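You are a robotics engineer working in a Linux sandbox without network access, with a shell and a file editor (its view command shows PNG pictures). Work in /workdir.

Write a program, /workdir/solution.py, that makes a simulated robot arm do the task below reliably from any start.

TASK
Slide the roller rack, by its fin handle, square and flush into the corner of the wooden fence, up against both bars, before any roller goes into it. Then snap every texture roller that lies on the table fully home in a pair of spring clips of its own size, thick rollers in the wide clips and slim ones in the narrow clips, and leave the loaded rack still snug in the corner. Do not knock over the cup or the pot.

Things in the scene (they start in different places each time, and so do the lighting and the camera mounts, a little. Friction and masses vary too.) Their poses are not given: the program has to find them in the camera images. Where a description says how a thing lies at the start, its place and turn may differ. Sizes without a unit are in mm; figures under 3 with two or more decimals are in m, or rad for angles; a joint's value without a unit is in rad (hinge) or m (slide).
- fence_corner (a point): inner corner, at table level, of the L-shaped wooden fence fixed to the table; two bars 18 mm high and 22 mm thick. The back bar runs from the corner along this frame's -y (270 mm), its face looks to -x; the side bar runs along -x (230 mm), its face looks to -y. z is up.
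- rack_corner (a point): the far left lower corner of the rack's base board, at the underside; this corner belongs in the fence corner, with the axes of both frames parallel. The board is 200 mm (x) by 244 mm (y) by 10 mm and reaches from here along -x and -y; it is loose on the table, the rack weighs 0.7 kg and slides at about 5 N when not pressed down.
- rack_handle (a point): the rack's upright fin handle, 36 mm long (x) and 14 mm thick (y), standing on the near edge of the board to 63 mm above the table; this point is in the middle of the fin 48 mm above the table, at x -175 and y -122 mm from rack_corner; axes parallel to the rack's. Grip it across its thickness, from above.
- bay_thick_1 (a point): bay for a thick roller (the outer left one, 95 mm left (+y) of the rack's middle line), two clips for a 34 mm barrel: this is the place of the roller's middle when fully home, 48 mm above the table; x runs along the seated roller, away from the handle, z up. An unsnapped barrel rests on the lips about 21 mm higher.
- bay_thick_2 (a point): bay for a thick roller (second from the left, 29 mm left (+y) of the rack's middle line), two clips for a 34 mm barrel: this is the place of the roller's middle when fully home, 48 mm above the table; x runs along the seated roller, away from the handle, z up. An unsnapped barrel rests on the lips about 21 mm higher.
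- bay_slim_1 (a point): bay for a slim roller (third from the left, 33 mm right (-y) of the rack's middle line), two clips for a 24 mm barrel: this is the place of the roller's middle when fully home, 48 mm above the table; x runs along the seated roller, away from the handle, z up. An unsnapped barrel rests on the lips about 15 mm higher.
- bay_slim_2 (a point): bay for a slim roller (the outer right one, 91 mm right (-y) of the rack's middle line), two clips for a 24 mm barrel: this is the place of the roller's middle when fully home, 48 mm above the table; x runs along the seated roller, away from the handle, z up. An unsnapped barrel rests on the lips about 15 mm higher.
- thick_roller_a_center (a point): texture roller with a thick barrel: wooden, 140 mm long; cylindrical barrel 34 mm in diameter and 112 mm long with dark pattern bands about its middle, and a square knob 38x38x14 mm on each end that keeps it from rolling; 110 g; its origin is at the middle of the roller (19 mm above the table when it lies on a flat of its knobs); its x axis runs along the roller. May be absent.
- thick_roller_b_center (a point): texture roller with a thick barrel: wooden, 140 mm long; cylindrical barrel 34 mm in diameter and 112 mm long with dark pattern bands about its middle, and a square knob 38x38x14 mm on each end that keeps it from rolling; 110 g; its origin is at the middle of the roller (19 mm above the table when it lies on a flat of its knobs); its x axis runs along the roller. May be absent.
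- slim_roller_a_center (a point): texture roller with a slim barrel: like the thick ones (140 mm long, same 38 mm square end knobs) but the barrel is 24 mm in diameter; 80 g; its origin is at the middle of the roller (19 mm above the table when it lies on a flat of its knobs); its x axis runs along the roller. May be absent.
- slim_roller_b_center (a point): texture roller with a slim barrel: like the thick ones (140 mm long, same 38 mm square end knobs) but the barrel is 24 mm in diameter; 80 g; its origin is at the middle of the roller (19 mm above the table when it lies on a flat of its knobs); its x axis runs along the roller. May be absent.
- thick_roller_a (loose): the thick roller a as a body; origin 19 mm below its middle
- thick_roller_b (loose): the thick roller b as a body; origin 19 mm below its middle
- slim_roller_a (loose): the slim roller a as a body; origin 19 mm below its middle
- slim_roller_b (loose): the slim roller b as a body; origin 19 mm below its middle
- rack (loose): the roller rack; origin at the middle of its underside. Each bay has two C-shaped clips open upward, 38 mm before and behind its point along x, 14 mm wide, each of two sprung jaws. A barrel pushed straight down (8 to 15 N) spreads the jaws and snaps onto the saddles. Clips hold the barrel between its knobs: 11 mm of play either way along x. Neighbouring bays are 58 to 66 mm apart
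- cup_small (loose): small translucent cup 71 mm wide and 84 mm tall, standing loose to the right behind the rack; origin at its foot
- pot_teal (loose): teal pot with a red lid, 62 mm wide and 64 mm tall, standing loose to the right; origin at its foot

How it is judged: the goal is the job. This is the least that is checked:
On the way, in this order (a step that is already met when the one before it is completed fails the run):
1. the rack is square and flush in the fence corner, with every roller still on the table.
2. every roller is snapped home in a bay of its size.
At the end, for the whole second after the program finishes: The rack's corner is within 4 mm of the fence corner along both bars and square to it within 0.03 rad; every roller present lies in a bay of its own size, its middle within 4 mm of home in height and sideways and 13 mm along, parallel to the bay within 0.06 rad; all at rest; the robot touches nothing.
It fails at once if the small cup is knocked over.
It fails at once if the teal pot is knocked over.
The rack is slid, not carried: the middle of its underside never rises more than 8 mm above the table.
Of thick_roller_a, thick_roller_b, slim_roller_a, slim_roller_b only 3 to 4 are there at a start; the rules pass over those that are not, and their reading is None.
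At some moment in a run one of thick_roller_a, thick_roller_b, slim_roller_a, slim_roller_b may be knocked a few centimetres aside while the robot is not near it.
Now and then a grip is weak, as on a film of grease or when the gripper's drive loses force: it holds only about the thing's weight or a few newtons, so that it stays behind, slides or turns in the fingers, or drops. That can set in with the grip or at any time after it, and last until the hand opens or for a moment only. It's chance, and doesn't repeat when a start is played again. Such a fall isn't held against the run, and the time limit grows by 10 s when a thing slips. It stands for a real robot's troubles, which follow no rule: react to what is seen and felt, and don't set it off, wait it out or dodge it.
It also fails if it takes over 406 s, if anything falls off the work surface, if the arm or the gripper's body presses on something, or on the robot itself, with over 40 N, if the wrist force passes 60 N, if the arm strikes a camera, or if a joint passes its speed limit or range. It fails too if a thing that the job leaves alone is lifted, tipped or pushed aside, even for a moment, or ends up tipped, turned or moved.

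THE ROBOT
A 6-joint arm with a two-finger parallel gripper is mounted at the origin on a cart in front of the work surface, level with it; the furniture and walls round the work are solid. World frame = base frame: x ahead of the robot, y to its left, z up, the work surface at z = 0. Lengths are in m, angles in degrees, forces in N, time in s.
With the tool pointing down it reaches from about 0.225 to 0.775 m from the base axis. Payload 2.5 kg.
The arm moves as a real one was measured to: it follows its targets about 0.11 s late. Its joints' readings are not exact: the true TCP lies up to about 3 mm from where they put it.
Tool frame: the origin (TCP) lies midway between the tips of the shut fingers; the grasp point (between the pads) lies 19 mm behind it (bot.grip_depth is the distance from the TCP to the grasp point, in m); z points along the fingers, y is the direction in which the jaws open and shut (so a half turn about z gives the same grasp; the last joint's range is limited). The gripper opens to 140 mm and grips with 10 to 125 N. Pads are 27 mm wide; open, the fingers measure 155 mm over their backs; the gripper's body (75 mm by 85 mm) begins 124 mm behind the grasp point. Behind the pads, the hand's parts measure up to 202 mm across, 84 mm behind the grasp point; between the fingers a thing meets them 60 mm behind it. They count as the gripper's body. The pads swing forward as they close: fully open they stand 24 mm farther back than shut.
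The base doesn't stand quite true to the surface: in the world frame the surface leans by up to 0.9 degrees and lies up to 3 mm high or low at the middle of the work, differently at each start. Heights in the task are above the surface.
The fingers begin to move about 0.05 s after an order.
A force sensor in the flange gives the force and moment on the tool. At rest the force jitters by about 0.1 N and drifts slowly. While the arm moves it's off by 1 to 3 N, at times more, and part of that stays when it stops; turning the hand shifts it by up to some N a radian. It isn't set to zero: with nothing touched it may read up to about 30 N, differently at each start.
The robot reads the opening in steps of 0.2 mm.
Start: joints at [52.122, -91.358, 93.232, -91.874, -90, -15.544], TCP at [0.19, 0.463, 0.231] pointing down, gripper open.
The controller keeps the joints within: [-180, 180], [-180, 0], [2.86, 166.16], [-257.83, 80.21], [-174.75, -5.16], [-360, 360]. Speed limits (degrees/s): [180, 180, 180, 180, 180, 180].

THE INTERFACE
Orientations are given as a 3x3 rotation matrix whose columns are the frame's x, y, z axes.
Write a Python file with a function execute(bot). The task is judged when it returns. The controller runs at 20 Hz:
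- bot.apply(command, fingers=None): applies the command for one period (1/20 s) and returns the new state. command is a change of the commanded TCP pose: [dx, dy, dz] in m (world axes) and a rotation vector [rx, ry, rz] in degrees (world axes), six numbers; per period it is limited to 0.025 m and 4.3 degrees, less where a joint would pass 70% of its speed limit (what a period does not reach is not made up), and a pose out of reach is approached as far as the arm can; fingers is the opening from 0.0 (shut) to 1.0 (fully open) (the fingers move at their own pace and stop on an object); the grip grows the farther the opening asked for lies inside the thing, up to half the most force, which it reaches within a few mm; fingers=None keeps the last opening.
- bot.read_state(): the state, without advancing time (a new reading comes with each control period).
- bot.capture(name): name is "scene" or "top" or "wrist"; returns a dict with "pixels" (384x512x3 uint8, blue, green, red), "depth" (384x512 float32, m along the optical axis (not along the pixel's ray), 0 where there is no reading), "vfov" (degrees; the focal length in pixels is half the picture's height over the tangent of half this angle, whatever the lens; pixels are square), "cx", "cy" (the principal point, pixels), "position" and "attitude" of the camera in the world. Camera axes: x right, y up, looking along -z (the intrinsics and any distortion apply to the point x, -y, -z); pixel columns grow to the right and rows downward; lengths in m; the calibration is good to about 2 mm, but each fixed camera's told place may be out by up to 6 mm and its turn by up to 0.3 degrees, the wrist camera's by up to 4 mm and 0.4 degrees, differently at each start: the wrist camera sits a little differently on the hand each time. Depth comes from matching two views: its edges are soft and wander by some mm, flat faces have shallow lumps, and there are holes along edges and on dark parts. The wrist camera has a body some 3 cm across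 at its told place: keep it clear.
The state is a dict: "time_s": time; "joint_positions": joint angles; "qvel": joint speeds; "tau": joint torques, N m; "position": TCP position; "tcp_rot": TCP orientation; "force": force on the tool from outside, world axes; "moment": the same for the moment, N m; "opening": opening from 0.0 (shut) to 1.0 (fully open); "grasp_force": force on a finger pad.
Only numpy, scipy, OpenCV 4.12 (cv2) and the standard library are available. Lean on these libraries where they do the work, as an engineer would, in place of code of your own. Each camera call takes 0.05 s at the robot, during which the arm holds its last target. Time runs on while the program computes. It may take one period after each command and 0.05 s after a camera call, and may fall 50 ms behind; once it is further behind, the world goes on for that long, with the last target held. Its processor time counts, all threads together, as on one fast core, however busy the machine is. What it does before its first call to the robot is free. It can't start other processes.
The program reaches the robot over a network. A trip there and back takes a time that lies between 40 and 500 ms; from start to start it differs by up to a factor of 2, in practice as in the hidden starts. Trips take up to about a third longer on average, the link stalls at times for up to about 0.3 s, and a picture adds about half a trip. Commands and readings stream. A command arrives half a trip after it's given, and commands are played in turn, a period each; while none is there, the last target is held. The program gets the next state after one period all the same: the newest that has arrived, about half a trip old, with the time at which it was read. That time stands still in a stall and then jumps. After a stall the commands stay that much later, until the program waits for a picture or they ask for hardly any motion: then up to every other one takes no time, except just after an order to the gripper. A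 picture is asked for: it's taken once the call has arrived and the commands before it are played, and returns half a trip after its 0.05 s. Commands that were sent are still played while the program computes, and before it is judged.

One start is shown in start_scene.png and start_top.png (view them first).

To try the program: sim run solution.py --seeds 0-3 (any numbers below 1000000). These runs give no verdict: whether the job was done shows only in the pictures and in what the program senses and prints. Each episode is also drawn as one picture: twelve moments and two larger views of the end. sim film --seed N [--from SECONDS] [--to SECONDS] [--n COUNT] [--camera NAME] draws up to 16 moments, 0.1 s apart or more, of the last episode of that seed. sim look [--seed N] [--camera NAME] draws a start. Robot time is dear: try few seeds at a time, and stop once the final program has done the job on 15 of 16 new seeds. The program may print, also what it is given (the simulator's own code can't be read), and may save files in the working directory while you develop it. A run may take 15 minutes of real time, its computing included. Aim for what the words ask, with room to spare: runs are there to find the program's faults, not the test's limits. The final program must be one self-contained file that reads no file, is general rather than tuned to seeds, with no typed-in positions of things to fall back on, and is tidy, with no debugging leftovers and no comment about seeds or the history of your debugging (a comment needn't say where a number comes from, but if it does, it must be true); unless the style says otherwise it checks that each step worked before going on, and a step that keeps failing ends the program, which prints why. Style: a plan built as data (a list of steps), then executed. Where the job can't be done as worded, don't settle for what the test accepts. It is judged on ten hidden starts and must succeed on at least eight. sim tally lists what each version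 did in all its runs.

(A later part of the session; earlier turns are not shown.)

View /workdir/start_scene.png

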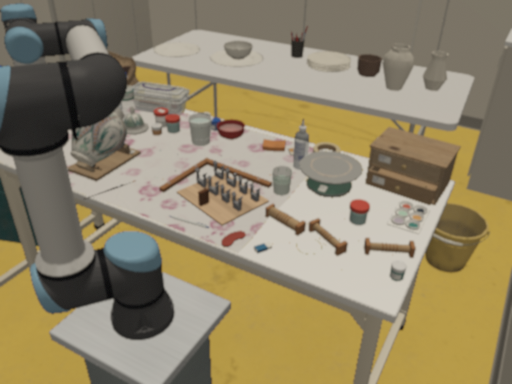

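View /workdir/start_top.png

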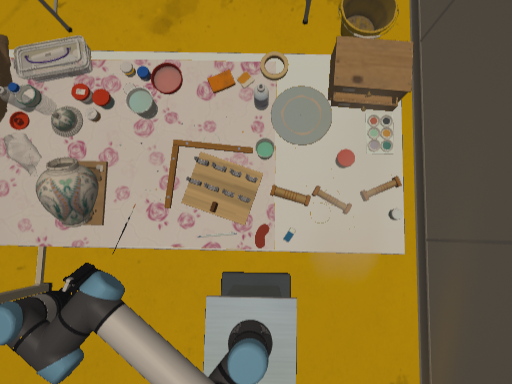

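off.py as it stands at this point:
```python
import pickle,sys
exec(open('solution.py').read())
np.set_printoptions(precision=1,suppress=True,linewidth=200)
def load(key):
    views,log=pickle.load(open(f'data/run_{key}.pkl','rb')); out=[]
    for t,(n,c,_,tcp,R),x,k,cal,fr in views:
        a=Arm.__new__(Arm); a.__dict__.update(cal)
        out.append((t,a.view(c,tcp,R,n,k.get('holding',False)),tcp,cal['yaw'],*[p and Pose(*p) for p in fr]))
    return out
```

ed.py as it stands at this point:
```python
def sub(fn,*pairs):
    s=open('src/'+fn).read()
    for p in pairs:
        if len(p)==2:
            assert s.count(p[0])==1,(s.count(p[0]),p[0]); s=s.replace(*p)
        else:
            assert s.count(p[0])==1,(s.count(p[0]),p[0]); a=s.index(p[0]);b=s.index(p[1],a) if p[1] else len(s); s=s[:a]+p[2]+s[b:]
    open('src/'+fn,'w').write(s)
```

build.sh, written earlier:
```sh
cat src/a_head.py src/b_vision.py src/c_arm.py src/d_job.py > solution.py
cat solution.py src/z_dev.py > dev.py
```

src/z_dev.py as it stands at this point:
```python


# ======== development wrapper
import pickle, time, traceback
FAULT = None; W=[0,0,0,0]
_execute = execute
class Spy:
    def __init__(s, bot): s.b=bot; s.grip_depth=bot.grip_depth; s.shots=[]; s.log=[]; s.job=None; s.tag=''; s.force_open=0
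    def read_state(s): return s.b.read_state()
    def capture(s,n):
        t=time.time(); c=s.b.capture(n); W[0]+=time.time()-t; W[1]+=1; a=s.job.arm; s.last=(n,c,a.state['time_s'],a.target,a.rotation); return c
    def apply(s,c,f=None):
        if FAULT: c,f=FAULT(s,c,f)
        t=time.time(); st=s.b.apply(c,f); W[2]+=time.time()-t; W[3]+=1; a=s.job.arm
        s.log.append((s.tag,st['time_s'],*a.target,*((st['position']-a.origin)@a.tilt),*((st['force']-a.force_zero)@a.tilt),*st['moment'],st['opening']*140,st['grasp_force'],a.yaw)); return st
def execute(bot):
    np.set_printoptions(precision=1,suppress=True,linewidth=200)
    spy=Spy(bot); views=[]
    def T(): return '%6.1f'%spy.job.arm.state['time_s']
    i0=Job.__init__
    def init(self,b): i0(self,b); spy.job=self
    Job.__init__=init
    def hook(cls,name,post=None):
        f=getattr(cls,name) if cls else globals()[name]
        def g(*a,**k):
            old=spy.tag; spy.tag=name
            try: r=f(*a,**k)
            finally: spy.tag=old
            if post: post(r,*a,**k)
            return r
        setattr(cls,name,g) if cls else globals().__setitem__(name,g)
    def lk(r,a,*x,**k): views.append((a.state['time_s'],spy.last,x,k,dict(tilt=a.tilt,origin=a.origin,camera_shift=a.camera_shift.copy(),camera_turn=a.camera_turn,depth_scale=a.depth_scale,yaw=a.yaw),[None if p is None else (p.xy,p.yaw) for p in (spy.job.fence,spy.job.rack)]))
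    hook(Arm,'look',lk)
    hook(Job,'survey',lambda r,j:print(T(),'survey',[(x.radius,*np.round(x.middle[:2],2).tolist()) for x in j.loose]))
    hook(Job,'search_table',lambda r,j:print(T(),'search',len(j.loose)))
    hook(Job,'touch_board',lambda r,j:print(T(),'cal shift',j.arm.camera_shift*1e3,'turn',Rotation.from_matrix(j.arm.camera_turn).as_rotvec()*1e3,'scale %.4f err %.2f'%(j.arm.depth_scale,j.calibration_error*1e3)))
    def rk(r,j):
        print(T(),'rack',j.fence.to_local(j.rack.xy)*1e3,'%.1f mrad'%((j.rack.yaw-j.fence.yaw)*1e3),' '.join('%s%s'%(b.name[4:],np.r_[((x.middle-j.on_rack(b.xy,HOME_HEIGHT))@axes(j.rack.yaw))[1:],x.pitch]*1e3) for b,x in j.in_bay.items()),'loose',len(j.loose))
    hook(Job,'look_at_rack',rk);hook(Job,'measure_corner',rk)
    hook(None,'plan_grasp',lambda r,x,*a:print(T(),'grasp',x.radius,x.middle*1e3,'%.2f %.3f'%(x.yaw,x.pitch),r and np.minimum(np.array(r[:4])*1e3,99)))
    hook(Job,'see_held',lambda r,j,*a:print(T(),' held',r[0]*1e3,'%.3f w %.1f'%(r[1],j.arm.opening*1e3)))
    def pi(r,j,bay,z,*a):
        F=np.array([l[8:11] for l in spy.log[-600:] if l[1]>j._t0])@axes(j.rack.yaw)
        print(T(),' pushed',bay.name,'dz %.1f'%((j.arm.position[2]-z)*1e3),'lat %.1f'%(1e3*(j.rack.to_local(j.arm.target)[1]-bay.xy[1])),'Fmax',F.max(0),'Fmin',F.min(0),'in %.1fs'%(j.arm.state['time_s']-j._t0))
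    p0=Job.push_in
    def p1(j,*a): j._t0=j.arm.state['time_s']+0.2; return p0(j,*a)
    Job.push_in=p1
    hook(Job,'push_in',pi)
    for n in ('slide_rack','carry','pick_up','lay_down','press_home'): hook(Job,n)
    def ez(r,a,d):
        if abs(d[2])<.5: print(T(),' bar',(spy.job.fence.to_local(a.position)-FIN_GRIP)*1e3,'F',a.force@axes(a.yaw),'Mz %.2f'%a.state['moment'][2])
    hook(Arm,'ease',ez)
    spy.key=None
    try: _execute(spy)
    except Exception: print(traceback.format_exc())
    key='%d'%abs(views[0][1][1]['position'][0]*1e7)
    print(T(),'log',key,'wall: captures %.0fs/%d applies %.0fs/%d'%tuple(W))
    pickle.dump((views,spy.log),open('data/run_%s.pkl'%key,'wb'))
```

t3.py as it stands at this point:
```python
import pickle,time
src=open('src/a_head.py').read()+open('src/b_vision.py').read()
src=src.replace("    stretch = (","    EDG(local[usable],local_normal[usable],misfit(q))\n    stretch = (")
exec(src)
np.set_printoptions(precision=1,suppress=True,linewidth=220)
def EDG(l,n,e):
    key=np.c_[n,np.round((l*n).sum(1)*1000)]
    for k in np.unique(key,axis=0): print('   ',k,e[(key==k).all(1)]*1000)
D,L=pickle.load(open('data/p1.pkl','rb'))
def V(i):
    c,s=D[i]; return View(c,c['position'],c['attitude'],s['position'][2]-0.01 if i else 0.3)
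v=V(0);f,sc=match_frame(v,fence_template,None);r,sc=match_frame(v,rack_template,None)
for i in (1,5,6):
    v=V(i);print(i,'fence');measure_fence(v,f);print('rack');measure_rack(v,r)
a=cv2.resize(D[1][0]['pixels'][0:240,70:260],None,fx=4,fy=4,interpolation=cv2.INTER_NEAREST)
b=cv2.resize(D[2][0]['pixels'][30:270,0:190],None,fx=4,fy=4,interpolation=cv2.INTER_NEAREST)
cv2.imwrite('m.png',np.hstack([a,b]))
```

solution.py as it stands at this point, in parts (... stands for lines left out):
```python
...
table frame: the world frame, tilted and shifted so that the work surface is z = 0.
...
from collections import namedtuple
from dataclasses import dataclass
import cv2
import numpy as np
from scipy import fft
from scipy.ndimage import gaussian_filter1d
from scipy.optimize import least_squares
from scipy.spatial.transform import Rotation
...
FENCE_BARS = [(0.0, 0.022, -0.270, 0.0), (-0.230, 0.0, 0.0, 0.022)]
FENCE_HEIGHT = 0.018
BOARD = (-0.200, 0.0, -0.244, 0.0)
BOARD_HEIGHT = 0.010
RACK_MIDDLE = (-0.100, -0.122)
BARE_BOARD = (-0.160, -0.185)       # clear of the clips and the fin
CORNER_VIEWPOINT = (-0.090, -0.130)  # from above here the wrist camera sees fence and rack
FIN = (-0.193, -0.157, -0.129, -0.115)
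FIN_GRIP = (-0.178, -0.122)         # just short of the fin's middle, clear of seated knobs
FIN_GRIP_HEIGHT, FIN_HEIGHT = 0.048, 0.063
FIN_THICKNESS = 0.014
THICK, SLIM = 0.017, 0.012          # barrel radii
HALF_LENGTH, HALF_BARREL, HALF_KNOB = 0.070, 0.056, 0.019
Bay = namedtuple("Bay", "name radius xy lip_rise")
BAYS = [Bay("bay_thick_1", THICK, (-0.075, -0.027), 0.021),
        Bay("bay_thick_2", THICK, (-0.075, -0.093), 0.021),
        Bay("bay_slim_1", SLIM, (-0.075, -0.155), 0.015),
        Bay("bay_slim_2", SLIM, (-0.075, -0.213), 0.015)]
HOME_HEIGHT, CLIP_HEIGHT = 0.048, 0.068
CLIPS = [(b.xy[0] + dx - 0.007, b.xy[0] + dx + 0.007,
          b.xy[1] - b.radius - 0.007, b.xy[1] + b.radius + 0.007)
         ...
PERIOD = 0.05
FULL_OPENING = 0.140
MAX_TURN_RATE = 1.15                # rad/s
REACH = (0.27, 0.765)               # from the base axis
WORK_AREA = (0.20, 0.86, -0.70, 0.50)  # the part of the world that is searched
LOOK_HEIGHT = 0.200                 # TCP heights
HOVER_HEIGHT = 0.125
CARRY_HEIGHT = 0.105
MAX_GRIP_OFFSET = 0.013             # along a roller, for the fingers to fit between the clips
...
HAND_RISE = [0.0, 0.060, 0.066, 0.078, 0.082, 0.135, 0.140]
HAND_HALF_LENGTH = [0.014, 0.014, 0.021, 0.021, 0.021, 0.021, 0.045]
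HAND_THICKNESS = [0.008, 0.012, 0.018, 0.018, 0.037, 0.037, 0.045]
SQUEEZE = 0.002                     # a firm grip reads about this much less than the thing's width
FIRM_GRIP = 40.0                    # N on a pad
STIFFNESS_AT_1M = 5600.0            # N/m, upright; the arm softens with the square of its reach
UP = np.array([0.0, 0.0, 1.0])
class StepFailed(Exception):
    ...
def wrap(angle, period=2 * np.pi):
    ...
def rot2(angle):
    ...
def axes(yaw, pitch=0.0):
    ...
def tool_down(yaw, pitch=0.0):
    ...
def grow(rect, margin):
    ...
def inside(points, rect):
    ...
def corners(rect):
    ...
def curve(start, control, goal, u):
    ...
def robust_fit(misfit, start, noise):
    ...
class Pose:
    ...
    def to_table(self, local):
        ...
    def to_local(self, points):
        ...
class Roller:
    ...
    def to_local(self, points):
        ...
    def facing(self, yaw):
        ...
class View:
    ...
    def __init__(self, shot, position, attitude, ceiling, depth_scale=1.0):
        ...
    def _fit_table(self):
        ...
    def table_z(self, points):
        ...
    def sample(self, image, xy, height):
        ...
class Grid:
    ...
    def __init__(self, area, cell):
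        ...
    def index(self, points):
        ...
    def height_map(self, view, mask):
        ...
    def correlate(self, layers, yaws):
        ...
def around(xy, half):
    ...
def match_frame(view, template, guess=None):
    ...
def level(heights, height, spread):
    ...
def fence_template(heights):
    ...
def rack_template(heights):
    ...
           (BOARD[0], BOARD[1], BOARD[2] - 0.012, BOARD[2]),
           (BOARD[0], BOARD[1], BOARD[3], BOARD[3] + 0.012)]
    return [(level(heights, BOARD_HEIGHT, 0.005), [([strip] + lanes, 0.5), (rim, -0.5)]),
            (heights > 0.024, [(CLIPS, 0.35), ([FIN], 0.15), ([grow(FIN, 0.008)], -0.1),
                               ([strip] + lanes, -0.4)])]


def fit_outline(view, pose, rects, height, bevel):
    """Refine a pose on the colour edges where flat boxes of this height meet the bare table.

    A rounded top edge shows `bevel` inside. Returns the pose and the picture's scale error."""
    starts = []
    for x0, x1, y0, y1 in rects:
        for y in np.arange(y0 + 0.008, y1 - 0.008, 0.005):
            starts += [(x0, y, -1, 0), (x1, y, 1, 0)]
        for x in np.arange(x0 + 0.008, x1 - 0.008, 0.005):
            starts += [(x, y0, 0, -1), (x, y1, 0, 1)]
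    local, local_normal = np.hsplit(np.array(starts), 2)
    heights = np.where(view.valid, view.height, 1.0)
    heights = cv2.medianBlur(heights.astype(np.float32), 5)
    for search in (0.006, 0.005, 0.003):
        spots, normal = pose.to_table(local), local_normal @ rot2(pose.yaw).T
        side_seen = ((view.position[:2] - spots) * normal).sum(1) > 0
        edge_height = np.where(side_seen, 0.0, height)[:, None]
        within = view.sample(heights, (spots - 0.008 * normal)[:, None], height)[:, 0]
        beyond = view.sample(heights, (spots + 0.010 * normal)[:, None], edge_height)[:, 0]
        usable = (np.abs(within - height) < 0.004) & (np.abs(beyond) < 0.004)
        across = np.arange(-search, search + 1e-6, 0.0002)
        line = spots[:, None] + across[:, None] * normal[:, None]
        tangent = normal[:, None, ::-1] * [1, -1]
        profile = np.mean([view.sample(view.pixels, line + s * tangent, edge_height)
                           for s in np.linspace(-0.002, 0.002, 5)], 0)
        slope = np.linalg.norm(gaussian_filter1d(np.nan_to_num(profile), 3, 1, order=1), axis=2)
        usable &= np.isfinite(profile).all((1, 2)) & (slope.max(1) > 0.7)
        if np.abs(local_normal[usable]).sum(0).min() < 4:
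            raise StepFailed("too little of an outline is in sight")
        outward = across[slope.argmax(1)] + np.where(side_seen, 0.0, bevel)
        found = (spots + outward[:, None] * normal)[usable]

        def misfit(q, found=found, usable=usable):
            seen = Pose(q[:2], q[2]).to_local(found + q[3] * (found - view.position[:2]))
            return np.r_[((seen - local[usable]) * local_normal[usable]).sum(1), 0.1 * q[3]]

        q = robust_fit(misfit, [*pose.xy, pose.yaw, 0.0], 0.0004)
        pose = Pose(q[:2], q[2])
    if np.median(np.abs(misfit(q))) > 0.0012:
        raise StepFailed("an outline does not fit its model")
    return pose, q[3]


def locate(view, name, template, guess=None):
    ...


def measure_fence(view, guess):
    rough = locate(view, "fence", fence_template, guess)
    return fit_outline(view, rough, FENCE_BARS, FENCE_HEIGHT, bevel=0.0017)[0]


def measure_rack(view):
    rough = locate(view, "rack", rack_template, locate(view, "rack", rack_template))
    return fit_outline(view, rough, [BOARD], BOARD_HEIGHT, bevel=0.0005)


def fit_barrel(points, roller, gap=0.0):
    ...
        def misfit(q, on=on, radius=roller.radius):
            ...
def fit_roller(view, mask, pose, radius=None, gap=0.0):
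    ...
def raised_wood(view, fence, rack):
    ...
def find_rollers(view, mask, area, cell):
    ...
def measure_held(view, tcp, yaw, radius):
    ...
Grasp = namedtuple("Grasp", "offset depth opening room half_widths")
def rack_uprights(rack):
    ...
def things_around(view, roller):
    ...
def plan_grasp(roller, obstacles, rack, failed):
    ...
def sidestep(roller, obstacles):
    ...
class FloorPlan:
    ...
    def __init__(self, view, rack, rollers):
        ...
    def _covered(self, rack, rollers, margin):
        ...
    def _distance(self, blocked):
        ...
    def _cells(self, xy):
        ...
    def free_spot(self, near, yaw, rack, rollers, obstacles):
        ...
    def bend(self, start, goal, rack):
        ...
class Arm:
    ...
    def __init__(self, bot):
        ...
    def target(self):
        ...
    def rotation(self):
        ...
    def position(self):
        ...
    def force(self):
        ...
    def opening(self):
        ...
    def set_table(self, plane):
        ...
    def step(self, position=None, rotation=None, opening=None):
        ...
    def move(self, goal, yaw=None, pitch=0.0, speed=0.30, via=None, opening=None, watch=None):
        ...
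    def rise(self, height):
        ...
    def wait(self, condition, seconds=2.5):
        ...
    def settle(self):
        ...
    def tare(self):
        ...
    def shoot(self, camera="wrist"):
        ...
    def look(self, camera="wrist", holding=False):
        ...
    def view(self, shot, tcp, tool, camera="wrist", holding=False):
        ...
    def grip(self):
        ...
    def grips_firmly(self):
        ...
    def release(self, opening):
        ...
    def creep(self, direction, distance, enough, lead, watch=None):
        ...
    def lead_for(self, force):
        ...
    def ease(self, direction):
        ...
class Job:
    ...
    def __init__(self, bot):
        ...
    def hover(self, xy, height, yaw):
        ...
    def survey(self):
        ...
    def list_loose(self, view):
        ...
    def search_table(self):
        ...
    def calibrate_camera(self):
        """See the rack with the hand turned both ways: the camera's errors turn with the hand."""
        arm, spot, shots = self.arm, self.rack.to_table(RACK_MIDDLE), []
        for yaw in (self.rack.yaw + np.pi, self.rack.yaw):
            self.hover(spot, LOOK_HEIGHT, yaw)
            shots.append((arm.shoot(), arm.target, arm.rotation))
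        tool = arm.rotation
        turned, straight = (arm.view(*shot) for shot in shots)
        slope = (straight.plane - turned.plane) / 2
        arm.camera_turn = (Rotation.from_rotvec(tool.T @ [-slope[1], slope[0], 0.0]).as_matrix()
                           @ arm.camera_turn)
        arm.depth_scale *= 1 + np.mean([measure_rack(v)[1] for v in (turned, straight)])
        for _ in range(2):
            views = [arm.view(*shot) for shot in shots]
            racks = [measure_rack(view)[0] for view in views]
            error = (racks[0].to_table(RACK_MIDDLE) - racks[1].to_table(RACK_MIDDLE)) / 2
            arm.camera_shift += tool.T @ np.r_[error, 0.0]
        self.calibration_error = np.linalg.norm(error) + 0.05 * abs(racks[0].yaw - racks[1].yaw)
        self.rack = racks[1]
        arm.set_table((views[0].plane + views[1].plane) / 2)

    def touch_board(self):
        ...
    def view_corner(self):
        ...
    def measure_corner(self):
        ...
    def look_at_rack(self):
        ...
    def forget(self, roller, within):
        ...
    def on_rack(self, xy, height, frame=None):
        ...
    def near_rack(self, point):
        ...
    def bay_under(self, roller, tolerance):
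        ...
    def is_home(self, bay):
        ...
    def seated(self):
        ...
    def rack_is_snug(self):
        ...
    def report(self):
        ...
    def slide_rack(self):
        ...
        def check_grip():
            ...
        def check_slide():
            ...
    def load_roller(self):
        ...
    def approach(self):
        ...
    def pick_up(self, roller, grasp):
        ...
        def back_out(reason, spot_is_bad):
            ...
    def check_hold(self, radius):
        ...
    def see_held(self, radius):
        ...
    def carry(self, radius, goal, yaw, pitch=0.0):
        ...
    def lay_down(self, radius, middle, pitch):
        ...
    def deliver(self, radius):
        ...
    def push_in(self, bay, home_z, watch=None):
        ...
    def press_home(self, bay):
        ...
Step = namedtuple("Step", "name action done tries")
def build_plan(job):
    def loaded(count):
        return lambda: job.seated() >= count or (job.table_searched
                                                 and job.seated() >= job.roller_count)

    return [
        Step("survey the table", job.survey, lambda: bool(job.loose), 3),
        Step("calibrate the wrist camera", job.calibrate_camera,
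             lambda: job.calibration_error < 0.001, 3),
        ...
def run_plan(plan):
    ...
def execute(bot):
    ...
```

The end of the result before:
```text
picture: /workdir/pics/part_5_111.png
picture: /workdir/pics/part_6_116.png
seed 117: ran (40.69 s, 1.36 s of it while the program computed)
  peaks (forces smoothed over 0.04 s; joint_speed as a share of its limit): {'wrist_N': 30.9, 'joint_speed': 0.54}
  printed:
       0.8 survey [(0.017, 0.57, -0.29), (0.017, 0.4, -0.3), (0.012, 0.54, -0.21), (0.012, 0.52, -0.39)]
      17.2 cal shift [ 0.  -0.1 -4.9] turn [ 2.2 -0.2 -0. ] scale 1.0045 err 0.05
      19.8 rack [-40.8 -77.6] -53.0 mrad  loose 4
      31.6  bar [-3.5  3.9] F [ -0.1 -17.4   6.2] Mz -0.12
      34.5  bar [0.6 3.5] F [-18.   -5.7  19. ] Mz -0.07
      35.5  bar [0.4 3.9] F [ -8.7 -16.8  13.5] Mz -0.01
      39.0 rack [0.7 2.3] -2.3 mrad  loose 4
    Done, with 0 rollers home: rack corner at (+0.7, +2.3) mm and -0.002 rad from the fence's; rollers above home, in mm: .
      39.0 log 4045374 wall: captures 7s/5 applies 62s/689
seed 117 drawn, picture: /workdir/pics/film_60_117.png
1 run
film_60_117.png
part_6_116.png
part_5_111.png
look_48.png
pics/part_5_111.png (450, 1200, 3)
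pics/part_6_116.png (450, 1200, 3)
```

```bash
cd /workdir; python3 - <<'E'
import cv2,numpy as np
o=[]
for f in ('pics/part_5_111.png','pics/part_6_116.png'):
    im=cv2.imread(f);a=im[130:240,280:440];b=im[130:240,880:1040];o.append(cv2.resize(np.hstack([a,b,cv2.absdiff(a,b)]),None,fx=3,fy=3))
cv2.imwrite('m2.png',np.vstack(o))
E
cat > t4.py <<'E'
import off,glob,re
from off import *
src=open('solution.py').read().replace("    return pose, q[3]\n","    EDG(local[usable],local_normal[usable],misfit(q)[:-1],q[3])\n    return pose, q[3]\n")
exec(src)
def EDG(l,n,e,s):
    key=np.c_[n,np.round((l*n).sum(1)*1000)]
    print('   scale %.4f'%s,' '.join('%s:n%d %.1f'%(k.astype(int).tolist(),(key==k).all(1).sum(),np.median(e[(key==k).all(1)])*1000) for k in np.unique(key,axis=0)))
for key in [re.findall(r'\d+',f)[0] for f in sorted(glob.glob('data/run_*'))]:
    V=load(key);print(key)
    t,v,tcp,yaw,f,r=V[1];f=measure_fence(v,f);measure_rack(v);print('   fence-cam',f.to_local(v.position)*1e3,v.plane*1e3)
    for t,v,tcp,yaw,_,r in V[2:]:
        rr=measure_rack(v)[0]
        if np.abs(f.to_local(rr.xy)).max()<.005: break
    f2=measure_fence(v,f);print('   flush',f.to_local(rr.xy)*1e3,'vs fence in same view',f2.to_local(rr.xy)*1e3,'fence2',f.to_local(f2.xy)*1e3,v.plane*1e3)
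V=load(4045374)
cv2.imwrite('m.png',np.hstack([cv2.resize(V[i][1].pixels[40:310,80:460],None,fx=2.5,fy=2.5) for i in (1,2)]))
E
python3 t4.py
```

View /workdir/m.png

View /workdir/m2.png

```text
3641103
   scale -0.0105 [-1, 0, 0]:n51 0.7 [-1, 0, 230]:n2 -0.2 [0, -1, 0]:n29 -0.2 [0, -1, 270]:n2 -0.4 [0, 1, 22]:n27 -0.1 [1, 0, 22]:n51 0.8
   scale 0.0005 [-1, 0, 200]:n40 -0.2 [0, -1, 244]:n12 0.4 [0, 1, 0]:n25 0.1 [1, 0, 0]:n46 -0.0
   fence-cam [  -9.2 -112.7] [ 0.4 -0.4 -0.1]
   scale 0.0019 [-1, 0, 200]:n41 -0.1 [0, -1, 244]:n24 -0.0 [0, 1, 0]:n23 0.1 [1, 0, 0]:n46 -0.1
   scale -0.0002 [-1, 0, 200]:n41 -0.0 [0, -1, 244]:n26 -0.0
   scale -0.0084 [-1, 0, 0]:n3 1.2 [0, -1, 270]:n2 0.0 [0, 1, 22]:n19 0.1 [1, 0, 22]:n51 0.0
   flush [-0.2  0.1] vs fence in same view [-1.   0.2] fence2 [ 0.8 -0.1] [ 0.4 -0.3 -0.1]
3717234
   scale -0.0106 [-1, 0, 0]:n50 0.7 [-1, 0, 230]:n2 -0.1 [0, -1, 0]:n28 -0.3 [0, -1, 270]:n2 -0.5 [0, 1, 22]:n24 -0.3 [1, 0, 22]:n51 0.5
   scale 0.0004 [-1, 0, 200]:n40 -0.0 [0, -1, 244]:n12 0.2 [0, 1, 0]:n26 0.1 [1, 0, 0]:n46 -0.0
   fence-cam [  -9.7 -124.7] [ 0.7 -0.3 -0.3]
   scale 0.0017 [-1, 0, 200]:n41 0.1 [0, -1, 244]:n25 -0.0 [0, 1, 0]:n14 0.1 [1, 0, 0]:n46 -0.0
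   scale -0.0001 [-1, 0, 200]:n42 -0.0 [0, -1, 244]:n27 0.1
   scale -0.0078 [-1, 0, 0]:n4 1.3 [0, -1, 270]:n2 -0.0 [0, 1, 22]:n18 -0.0 [1, 0, 22]:n51 0.0
   flush [-0.5  0.2] vs fence in same view [-1.5  0.3] fence2 [ 1.  -0.1] [ 0.6 -0.6 -0.2]
3727791
   scale -0.0152 [-1, 0, 0]:n51 0.6 [0, -1, 0]:n28 -0.2 [0, -1, 270]:n2 -1.7 [0, 1, 22]:n28 -0.2 [1, 0, 22]:n51 0.6
   scale 0.0009 [-1, 0, 200]:n38 -0.1 [0, -1, 244]:n15 0.1 [0, 1, 0]:n24 0.1 [1, 0, 0]:n46 -0.0
   fence-cam [ -14.  -119.1] [ 0.3 -0.5  0.1]
   scale -0.0001 [-1, 0, 200]:n42 -0.0 [0, -1, 244]:n27 0.1
   scale -0.0095 [-1, 0, 0]:n4 1.2 [-1, 0, 230]:n1 0.4 [0, -1, 0]:n1 -0.2 [0, -1, 270]:n2 -0.2 [0, 1, 22]:n18 -0.1 [1, 0, 22]:n51 0.0
   flush [-0.4  0.8] vs fence in same view [-1.2  0.3] fence2 [0.8 0.5] [-0.  -0.5  0.2]
3769886
   scale -0.0146 [-1, 0, 0]:n51 0.6 [0, -1, 0]:n28 -0.2 [0, -1, 270]:n2 -1.5 [0, 1, 22]:n28 -0.2 [1, 0, 22]:n51 0.5
   scale 0.0022 [-1, 0, 200]:n41 -0.2 [0, -1, 244]:n14 0.3 [0, 1, 0]:n23 0.1 [1, 0, 0]:n46 -0.1
   fence-cam [ -15.  -120.9] [-0.2 -0.5  0.3]
   scale -0.0001 [-1, 0, 200]:n42 -0.0 [0, -1, 244]:n26 0.0
   scale -0.0086 [-1, 0, 0]:n3 1.3 [0, -1, 270]:n2 0.0 [0, 1, 22]:n19 0.1 [1, 0, 22]:n51 0.0
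   flush [-0.4  0.7] vs fence in same view [-1.5  0. ] fence2 [1.1 0.6] [-0.1 -0.4  0.2]
3786650
   scale -0.0107 [-1, 0, 0]:n51 0.6 [-1, 0, 230]:n2 -0.1 [0, -1, 0]:n29 -0.3 [0, -1, 270]:n2 -0.7 [0, 1, 22]:n26 -0.2 [1, 0, 22]:n51 0.6
   scale 0.0016 [-1, 0, 200]:n40 -0.1 [0, -1, 244]:n15 0.4 [0, 1, 0]:n24 0.2 [1, 0, 0]:n46 -0.0
   fence-cam [  -1.7 -118.1] [ 0.2 -0.4 -0. ]
   scale -0.0001 [-1, 0, 200]:n41 -0.0 [0, -1, 244]:n27 0.0
   scale -0.0078 [-1, 0, 0]:n3 1.7 [0, -1, 270]:n2 0.0 [0, 1, 22]:n21 -0.0 [1, 0, 22]:n51 -0.0
   flush [-0.4  0.1] vs fence in same view [-1.1  0. ] fence2 [0.7 0.1] [ 0.1 -0.3 -0. ]
3821626
   scale -0.0138 [-1, 0, 0]:n51 0.7 [0, -1, 0]:n27 -0.2 [0, -1, 270]:n2 -2.0 [0, 1, 22]:n27 -0.2 [1, 0, 22]:n51 0.7
   scale 0.0032 [-1, 0, 200]:n35 0.0 [0, -1, 244]:n15 0.1 [0, 1, 0]:n24 0.1 [1, 0, 0]:n46 -0.1
   fence-cam [  -6.4 -114.7] [ 0.3 -0.4  0. ]
   scale -0.0001 [-1, 0, 200]:n41 -0.0 [0, -1, 244]:n26 0.0
   scale -0.0060 [-1, 0, 0]:n3 1.3 [0, -1, 270]:n2 0.0 [0, 1, 22]:n20 -0.0 [1, 0, 22]:n51 0.0
   flush [0. 1.] vs fence in same view [-0.7  0.4] fence2 [0.7 0.5] [ 0.2 -0.5  0.1]
3940730
   scale -0.0123 [-1, 0, 0]:n51 0.6 [0, -1, 0]:n27 -0.2 [0, -1, 270]:n2 -0.7 [0, 1, 22]:n27 -0.3 [1, 0, 22]:n51 0.5
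   scale 0.0007 [-1, 0, 200]:n40 -0.1 [0, -1, 244]:n14 0.2 [0, 1, 0]:n25 0.1 [1, 0, 0]:n46 -0.0
   fence-cam [ -14.3 -125.7] [-0.1  0.2  0.1]
   scale -0.0001 [-1, 0, 200]:n41 -0.0 [0, -1, 244]:n27 0.0
   scale -0.0083 [-1, 0, 0]:n4 1.3 [0, -1, 270]:n2 -0.0 [0, 1, 22]:n19 0.1 [1, 0, 22]:n51 0.0
   flush [-0.6  0.2] vs fence in same view [-1.3  0.2] fence2 [0.6 0.1] [-0.  -0.1  0.1]
4045374
   scale -0.0291 [-1, 0, 0]:n51 0.4 [-1, 0, 230]:n1 -4.5 [0, -1, 0]:n29 -0.3 [0, 1, 22]:n27 -0.3 [1, 0, 22]:n51 0.3
   scale 0.0014 [-1, 0, 200]:n35 -0.2 [0, -1, 244]:n15 0.2 [0, 1, 0]:n25 0.2 [1, 0, 0]:n46 -0.0
   fence-cam [ -19.1 -115.9] [ 0.6 -0.8 -0.1]
   scale -0.0002 [-1, 0, 200]:n41 0.1 [0, -1, 244]:n28 -0.1
   scale -0.0102 [-1, 0, 0]:n3 1.2 [-1, 0, 230]:n1 0.1 [0, -1, 0]:n1 -0.6 [0, 1, 22]:n18 -0.0 [1, 0, 22]:n51 0.0
   flush [0.7 2.3] vs fence in same view [-0.4  0.2] fence2 [1.1 2.1] [ 0.5 -0.8 -0.1]
4073298
   scale -0.0118 [-1, 0, 0]:n51 0.7 [0, -1, 0]:n28 -0.3 [0, -1, 270]:n2 -0.9 [0, 1, 22]:n28 -0.3 [1, 0, 22]:n51 0.5
   scale 0.0025 [-1, 0, 200]:n41 -0.1 [0, -1, 244]:n15 0.2 [0, 1, 0]:n23 0.2 [1, 0, 0]:n46 -0.1
   fence-cam [ -11.1 -124.3] [ 0.2  0.  -0. ]
   scale -0.0001 [-1, 0, 200]:n42 -0.0 [0, -1, 244]:n26 -0.1
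   scale -0.0072 [-1, 0, 0]:n4 0.6 [0, -1, 270]:n2 0.0 [0, 1, 22]:n19 0.0 [1, 0, 22]:n51 0.0
   flush [-0.7  0.3] vs fence in same view [-1.5  0.2] fence2 [0.8 0.1] [ 0.5 -0.2 -0.2]
4099283
   scale -0.0121 [-1, 0, 0]:n51 0.6 [0, -1, 0]:n28 -0.3 [0, -1, 270]:n2 -0.8 [0, 1, 22]:n28 -0.3 [1, 0, 22]:n51 0.6
   scale 0.0007 [-1, 0, 200]:n39 -0.1 [0, -1, 244]:n12 0.1 [0, 1, 0]:n25 0.1 [1, 0, 0]:n46 -0.0
   fence-cam [ -19.2 -118.7] [ 0.1 -0.6  0.1]
   scale -0.0001 [-1, 0, 200]:n42 0.0 [0, -1, 244]:n27 0.1
   scale -0.0082 [-1, 0, 0]:n3 1.6 [0, -1, 270]:n2 0.0 [0, 1, 22]:n20 0.0 [1, 0, 22]:n51 0.0
   flush [-0.5  0. ] vs fence in same view [-1.3  0.1] fence2 [ 0.7 -0.1] [-0.2 -0.7  0.2]
4129828
   scale -0.0114 [-1, 0, 0]:n51 0.6 [-1, 0, 230]:n1 -0.2 [0, -1, 0]:n35 -0.2 [0, -1, 270]:n2 -1.0 [0, 1, 22]:n28 -0.3 [1, 0, 22]:n51 0.7
   scale 0.0014 [-1, 0, 200]:n37 -0.2 [0, -1, 244]:n12 0.2 [0, 1, 0]:n25 0.2 [1, 0, 0]:n46 -0.1
   fence-cam [ -12.7 -115.1] [ 0.3 -0.1 -0. ]
   scale -0.0001 [-1, 0, 200]:n42 -0.0 [0, -1, 244]:n27 0.1
   scale -0.0081 [-1, 0, 0]:n3 1.3 [0, -1, 270]:n2 0.0 [0, 1, 22]:n19 -0.0 [1, 0, 22]:n51 0.0
   flush [-0.2  0.1] vs fence in same view [-0.8  0.1] fence2 [0.6 0. ] [ 0.2 -0.1 -0. ]
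```

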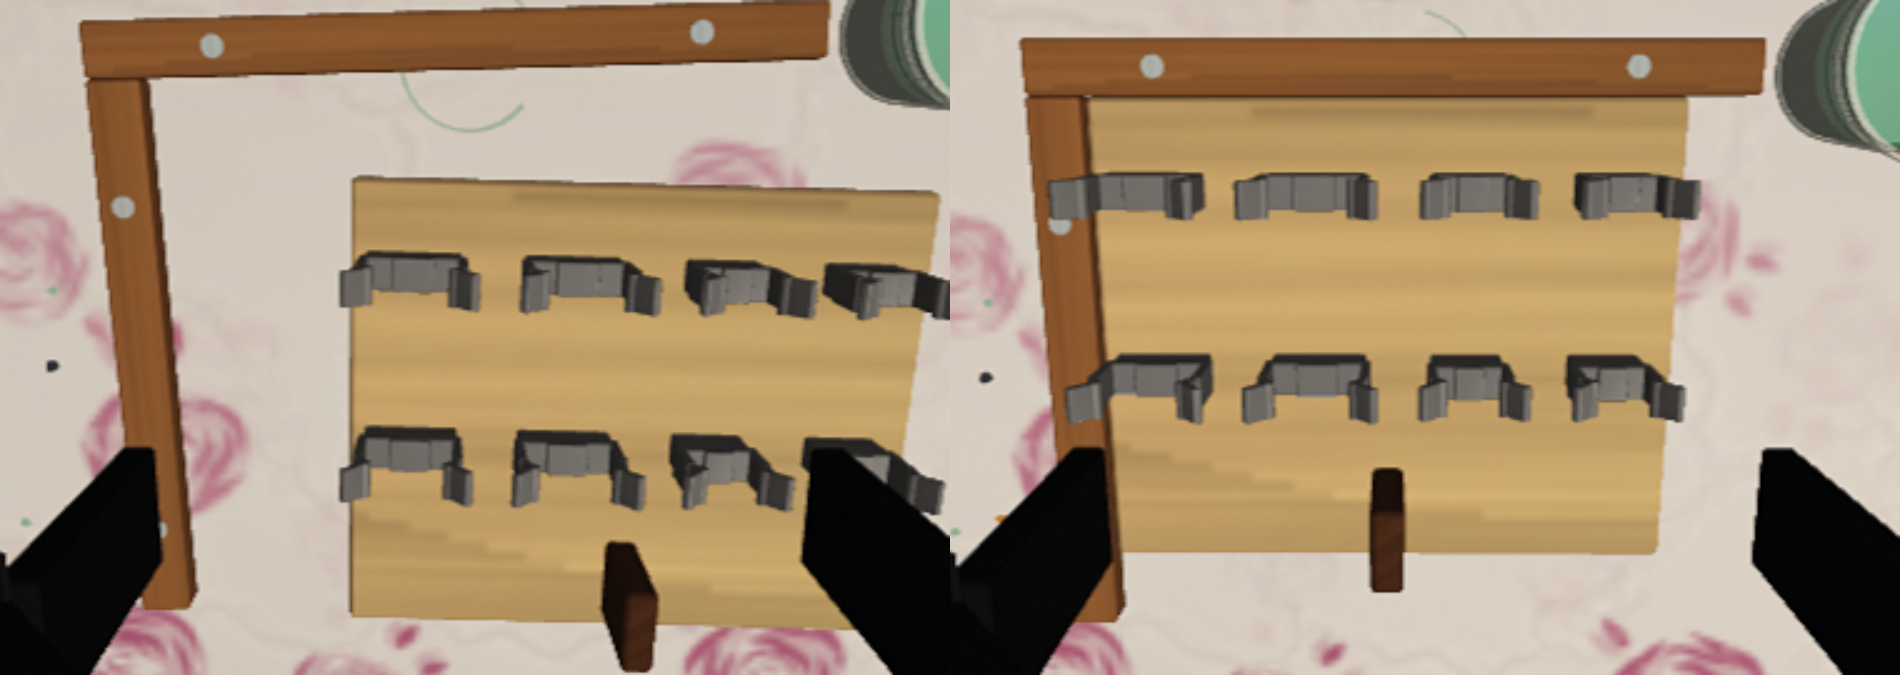

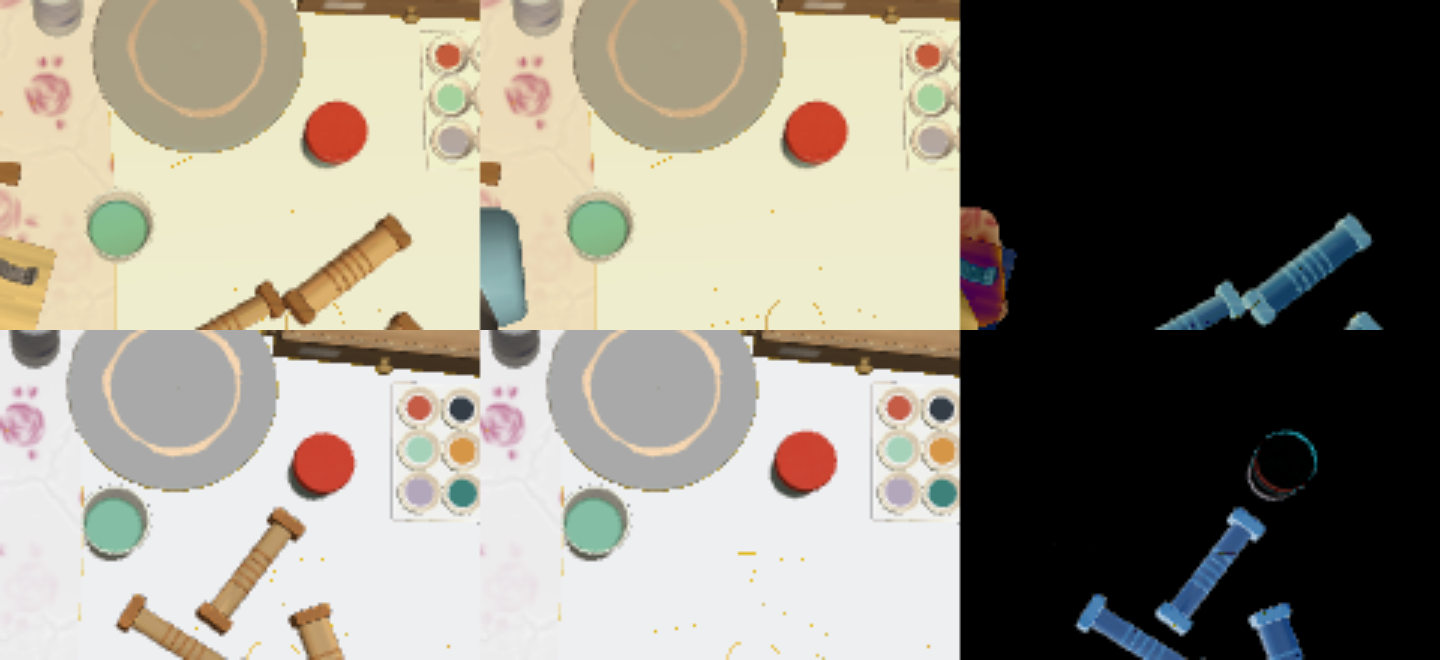

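```bash
cd /workdir; python3 - <<'E'
from ed import sub
sub('b_vision.py',
("def fit_outline(view, pose, rects, height, bevel):","def fit_outline(view, pose, rects, height, rounding, fit_scale=False):"),
('''    A rounded top edge shows `bevel` inside. Returns the pose and the picture's scale error."""''',
 '''    The boxes' edges have the radius `rounding`. Returns the pose and the picture's scale error."""'''),
("np.where(side_seen, 0.0, height)[:, None]","np.where(side_seen, rounding, height - rounding)[:, None]"),
("        outward = across[slope.argmax(1)] + np.where(side_seen, 0.0, bevel)\n        found = (spots + outward[:, None] * normal)[usable]\n","        found = (spots + across[slope.argmax(1), None] * normal)[usable]\n"),
("            seen = Pose(q[:2], q[2]).to_local(found + q[3] * (found - view.position[:2]))\n","        pose = Pose(q[:2], q[2])\n",
'''            seen = Pose(q[:2], q[2]).to_local(found + q[3:].sum() * (found - view.position[:2]))
            return ((seen - local[usable]) * local_normal[usable]).sum(1)

        q = robust_fit(misfit, [*pose.xy, pose.yaw] + [0.0] * fit_scale, 0.0004)
'''),
("    return pose, q[3]\n","    return pose, q[3:].sum()\n"),
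("bevel=0.0017)","rounding=0.003)"),
("def measure_rack(view):","def measure_rack(view, fit_scale=False):"),
("BOARD_HEIGHT, bevel=0.0005)","BOARD_HEIGHT, rounding=0.0015, fit_scale=fit_scale)"))
sub('d_job.py',("        arm.depth_scale *= 1 + np.mean([measure_rack(v)[1] for v in (turned, straight)])\n",
"        scale_errors = [measure_rack(view, fit_scale=True)[1] for view in (turned, straight)]\n        arm.depth_scale *= 1 + np.mean(scale_errors)\n"),
("lambda: job.calibration_error < 0.001, 3)","lambda: job.calibration_error < 0.001 and abs(job.arm.depth_scale - 1) < 0.03, 3)"))
E
sh build.sh; sed -i 's/src=open(.solution.py.).read().replace.*/src=open("solution.py").read().replace("    return pose, q[3:].sum()\\n","    EDG(local[usable],local_normal[usable],misfit(q),q[3:].sum())\\n    return pose, q[3:].sum()\\n")/; s/f=measure_fence(v,f);measure_rack(v);/f=measure_fence(v,f);measure_rack(v,True);/' t4.py; python3 t4.py | awk '/^[0-9]/{n=0} {n++} n<=3||/flush/' | cut -c1-170
sim film --seed 116 --from 0 --to 141 --n 16 --camera top
```

```bash
cd /workdir; python3 - <<'E'
import cv2,glob,os,numpy as np
f=max(glob.glob('pics/part_*_116.png'),key=os.path.getmtime);im=cv2.imread(f);print(im.shape)
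h,w=im.shape[0]//4,im.shape[1]//4
T=[im[i*h:(i+1)*h,j*w:(j+1)*w] for i in range(4) for j in range(4)]
C=[cv2.resize(t[60:150,130:240],None,fx=4,fy=4) for t in T]
for c,t in zip(C,T): c[:28,:160]=cv2.resize(t[:14,:80],None,fx=2,fy=2)
cv2.imwrite('m.png',np.vstack([np.hstack(C[i:i+4]) for i in range(0,16,4)]))
print([int(cv2.absdiff(t[80:94,187:201],T[0][80:94,187:201]).sum()) for t in T])
E
```

View /workdir/m.png

```text
3641103
   scale 0.0000 [-1, 0, 0]:n51 0.0 [-1, 0, 230]:n2 1.3 [0, -1, 0]:n29 -0.0 [0, -1, 270]:n2 1.3 [0, 1, 22]:n27 0.0 [1, 0, 22]:n51 -0.0
   scale -0.0006 [-1, 0, 200]:n40 0.1 [0, -1, 244]:n12 0.1 [0, 1, 0]:n25 -0.0 [1, 0, 0]:n46 0.0
   flush [ 0.3 -0.4] vs fence in same view [ 0.  -0.3] fence2 [ 0.2 -0.1] [ 0.4 -0.3 -0.1]
3717234
   scale 0.0000 [-1, 0, 0]:n50 -0.0 [-1, 0, 230]:n2 1.4 [0, -1, 0]:n28 -0.0 [0, -1, 270]:n2 1.2 [0, 1, 22]:n24 -0.0 [1, 0, 22]:n51 0.0
   scale -0.0002 [-1, 0, 200]:n40 -0.0 [0, -1, 244]:n13 -0.0 [0, 1, 0]:n26 -0.0 [1, 0, 0]:n46 -0.0
   flush [-0.  -0.5] vs fence in same view [-0.5 -0.2] fence2 [ 0.4 -0.3] [ 0.6 -0.6 -0.2]
3727791
   scale 0.0000 [-1, 0, 0]:n51 0.0 [0, -1, 0]:n28 0.0 [0, -1, 270]:n2 1.2 [0, 1, 22]:n28 0.0 [1, 0, 22]:n51 0.0
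   scale -0.0001 [-1, 0, 200]:n37 -0.0 [0, -1, 244]:n15 -0.0 [0, 1, 0]:n24 -0.0 [1, 0, 0]:n46 0.0
   flush [-0.1 -0.4] vs fence in same view [-0.1 -0.4] fence2 [-0.1  0. ] [-0.  -0.5  0.2]
3769886
   scale 0.0000 [-1, 0, 0]:n51 0.0 [0, -1, 0]:n28 0.0 [0, -1, 270]:n2 1.2 [0, 1, 22]:n28 -0.0 [1, 0, 22]:n51 0.0
   scale 0.0010 [-1, 0, 200]:n41 0.0 [0, -1, 244]:n14 -0.0 [0, 1, 0]:n23 0.1 [1, 0, 0]:n46 0.1
   flush [-0.3 -0.5] vs fence in same view [-0.5 -0.4] fence2 [ 0.2 -0.1] [-0.1 -0.4  0.2]
3786650
   scale 0.0000 [-1, 0, 0]:n51 -0.0 [-1, 0, 230]:n2 1.6 [0, -1, 0]:n29 -0.2 [0, -1, 270]:n2 0.9 [0, 1, 22]:n26 -0.0 [1, 0, 22]:n51 0.0
   scale 0.0003 [-1, 0, 200]:n41 0.1 [0, -1, 244]:n15 0.1 [0, 1, 0]:n24 0.0 [1, 0, 0]:n46 -0.0
   flush [ 0.1 -0.4] vs fence in same view [ 0.  -0.3] fence2 [ 0.1 -0.1] [ 0.1 -0.3 -0. ]
3821626
   scale 0.0000 [-1, 0, 0]:n51 0.0 [0, -1, 0]:n27 -0.0 [0, -1, 270]:n2 0.5 [0, 1, 22]:n27 0.0 [1, 0, 22]:n51 0.0
   scale 0.0020 [-1, 0, 200]:n35 0.1 [0, -1, 244]:n15 -0.2 [0, 1, 0]:n24 -0.1 [1, 0, 0]:n46 0.1
   flush [0.4 0.1] vs fence in same view [0.6 0.2] fence2 [-0.1 -0.1] [ 0.2 -0.5  0.1]
3940730
   scale 0.0000 [-1, 0, 0]:n51 0.0 [0, -1, 0]:n27 0.0 [0, -1, 270]:n2 1.3 [0, 1, 22]:n27 -0.0 [1, 0, 22]:n51 -0.0
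   scale 0.0001 [-1, 0, 200]:n40 0.0 [0, -1, 244]:n14 0.0 [0, 1, 0]:n25 0.0 [1, 0, 0]:n46 -0.0
   flush [-0.4 -0.7] vs fence in same view [-0.1 -0.4] fence2 [-0.3 -0.3] [-0.  -0.1  0.1]
4045374
   scale 0.0000 [-1, 0, 0]:n51 0.0 [-1, 0, 230]:n1 1.4 [0, -1, 0]:n28 -0.0 [0, 1, 22]:n27 0.0 [1, 0, 22]:n51 -0.0
   scale 0.0006 [-1, 0, 200]:n35 -0.1 [0, -1, 244]:n14 0.0 [0, 1, 0]:n25 0.0 [1, 0, 0]:n46 -0.0
   flush [ 0.4 -0.8] vs fence in same view [ 0.6 -0.6] fence2 [-0.2 -0.2] [ 0.5 -0.8 -0.1]
4073298
   scale 0.0000 [-1, 0, 0]:n51 0.2 [0, -1, 0]:n28 -0.0 [0, -1, 270]:n2 0.9 [0, 1, 22]:n28 0.0 [1, 0, 22]:n51 0.0
   scale 0.0010 [-1, 0, 200]:n41 0.0 [0, -1, 244]:n15 -0.1 [0, 1, 0]:n23 -0.1 [1, 0, 0]:n46 -0.0
   flush [-0.5 -0.4] vs fence in same view [-0.2 -0.3] fence2 [-0.3 -0.1] [ 0.5 -0.2 -0.2]
4099283
   scale 0.0000 [-1, 0, 0]:n51 0.2 [0, -1, 0]:n28 -0.1 [0, -1, 270]:n2 1.2 [0, 1, 22]:n28 -0.0 [1, 0, 22]:n51 0.0
   scale -0.0001 [-1, 0, 200]:n39 0.2 [0, -1, 244]:n12 -0.0 [0, 1, 0]:n25 0.0 [1, 0, 0]:n46 0.0
   flush [-0.3 -0.7] vs fence in same view [-0.2 -0.3] fence2 [-0.2 -0.4] [-0.2 -0.7  0.2]
4129828
   scale 0.0000 [-1, 0, 0]:n51 0.0 [-1, 0, 230]:n1 1.8 [0, -1, 0]:n34 -0.0 [0, -1, 270]:n2 0.9 [0, 1, 22]:n28 0.0 [1, 0, 22]:n51 0.0
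   scale 0.0002 [-1, 0, 200]:n37 0.0 [0, -1, 244]:n12 0.0 [0, 1, 0]:n25 0.0 [1, 0, 0]:n46 0.0
   flush [ 0.1 -0.4] vs fence in same view [ 0.1 -0.3] fence2 [ 0.  -0.1] [ 0.2 -0.1 -0. ]
picture: /workdir/pics/part_7_116.png
```

```text
(900, 1200, 3)
[0, 0, 0, 0, 0, 6977, 6977, 6977, 6977, 6977, 6977, 6977, 6977, 22814, 5624, 5624]
```

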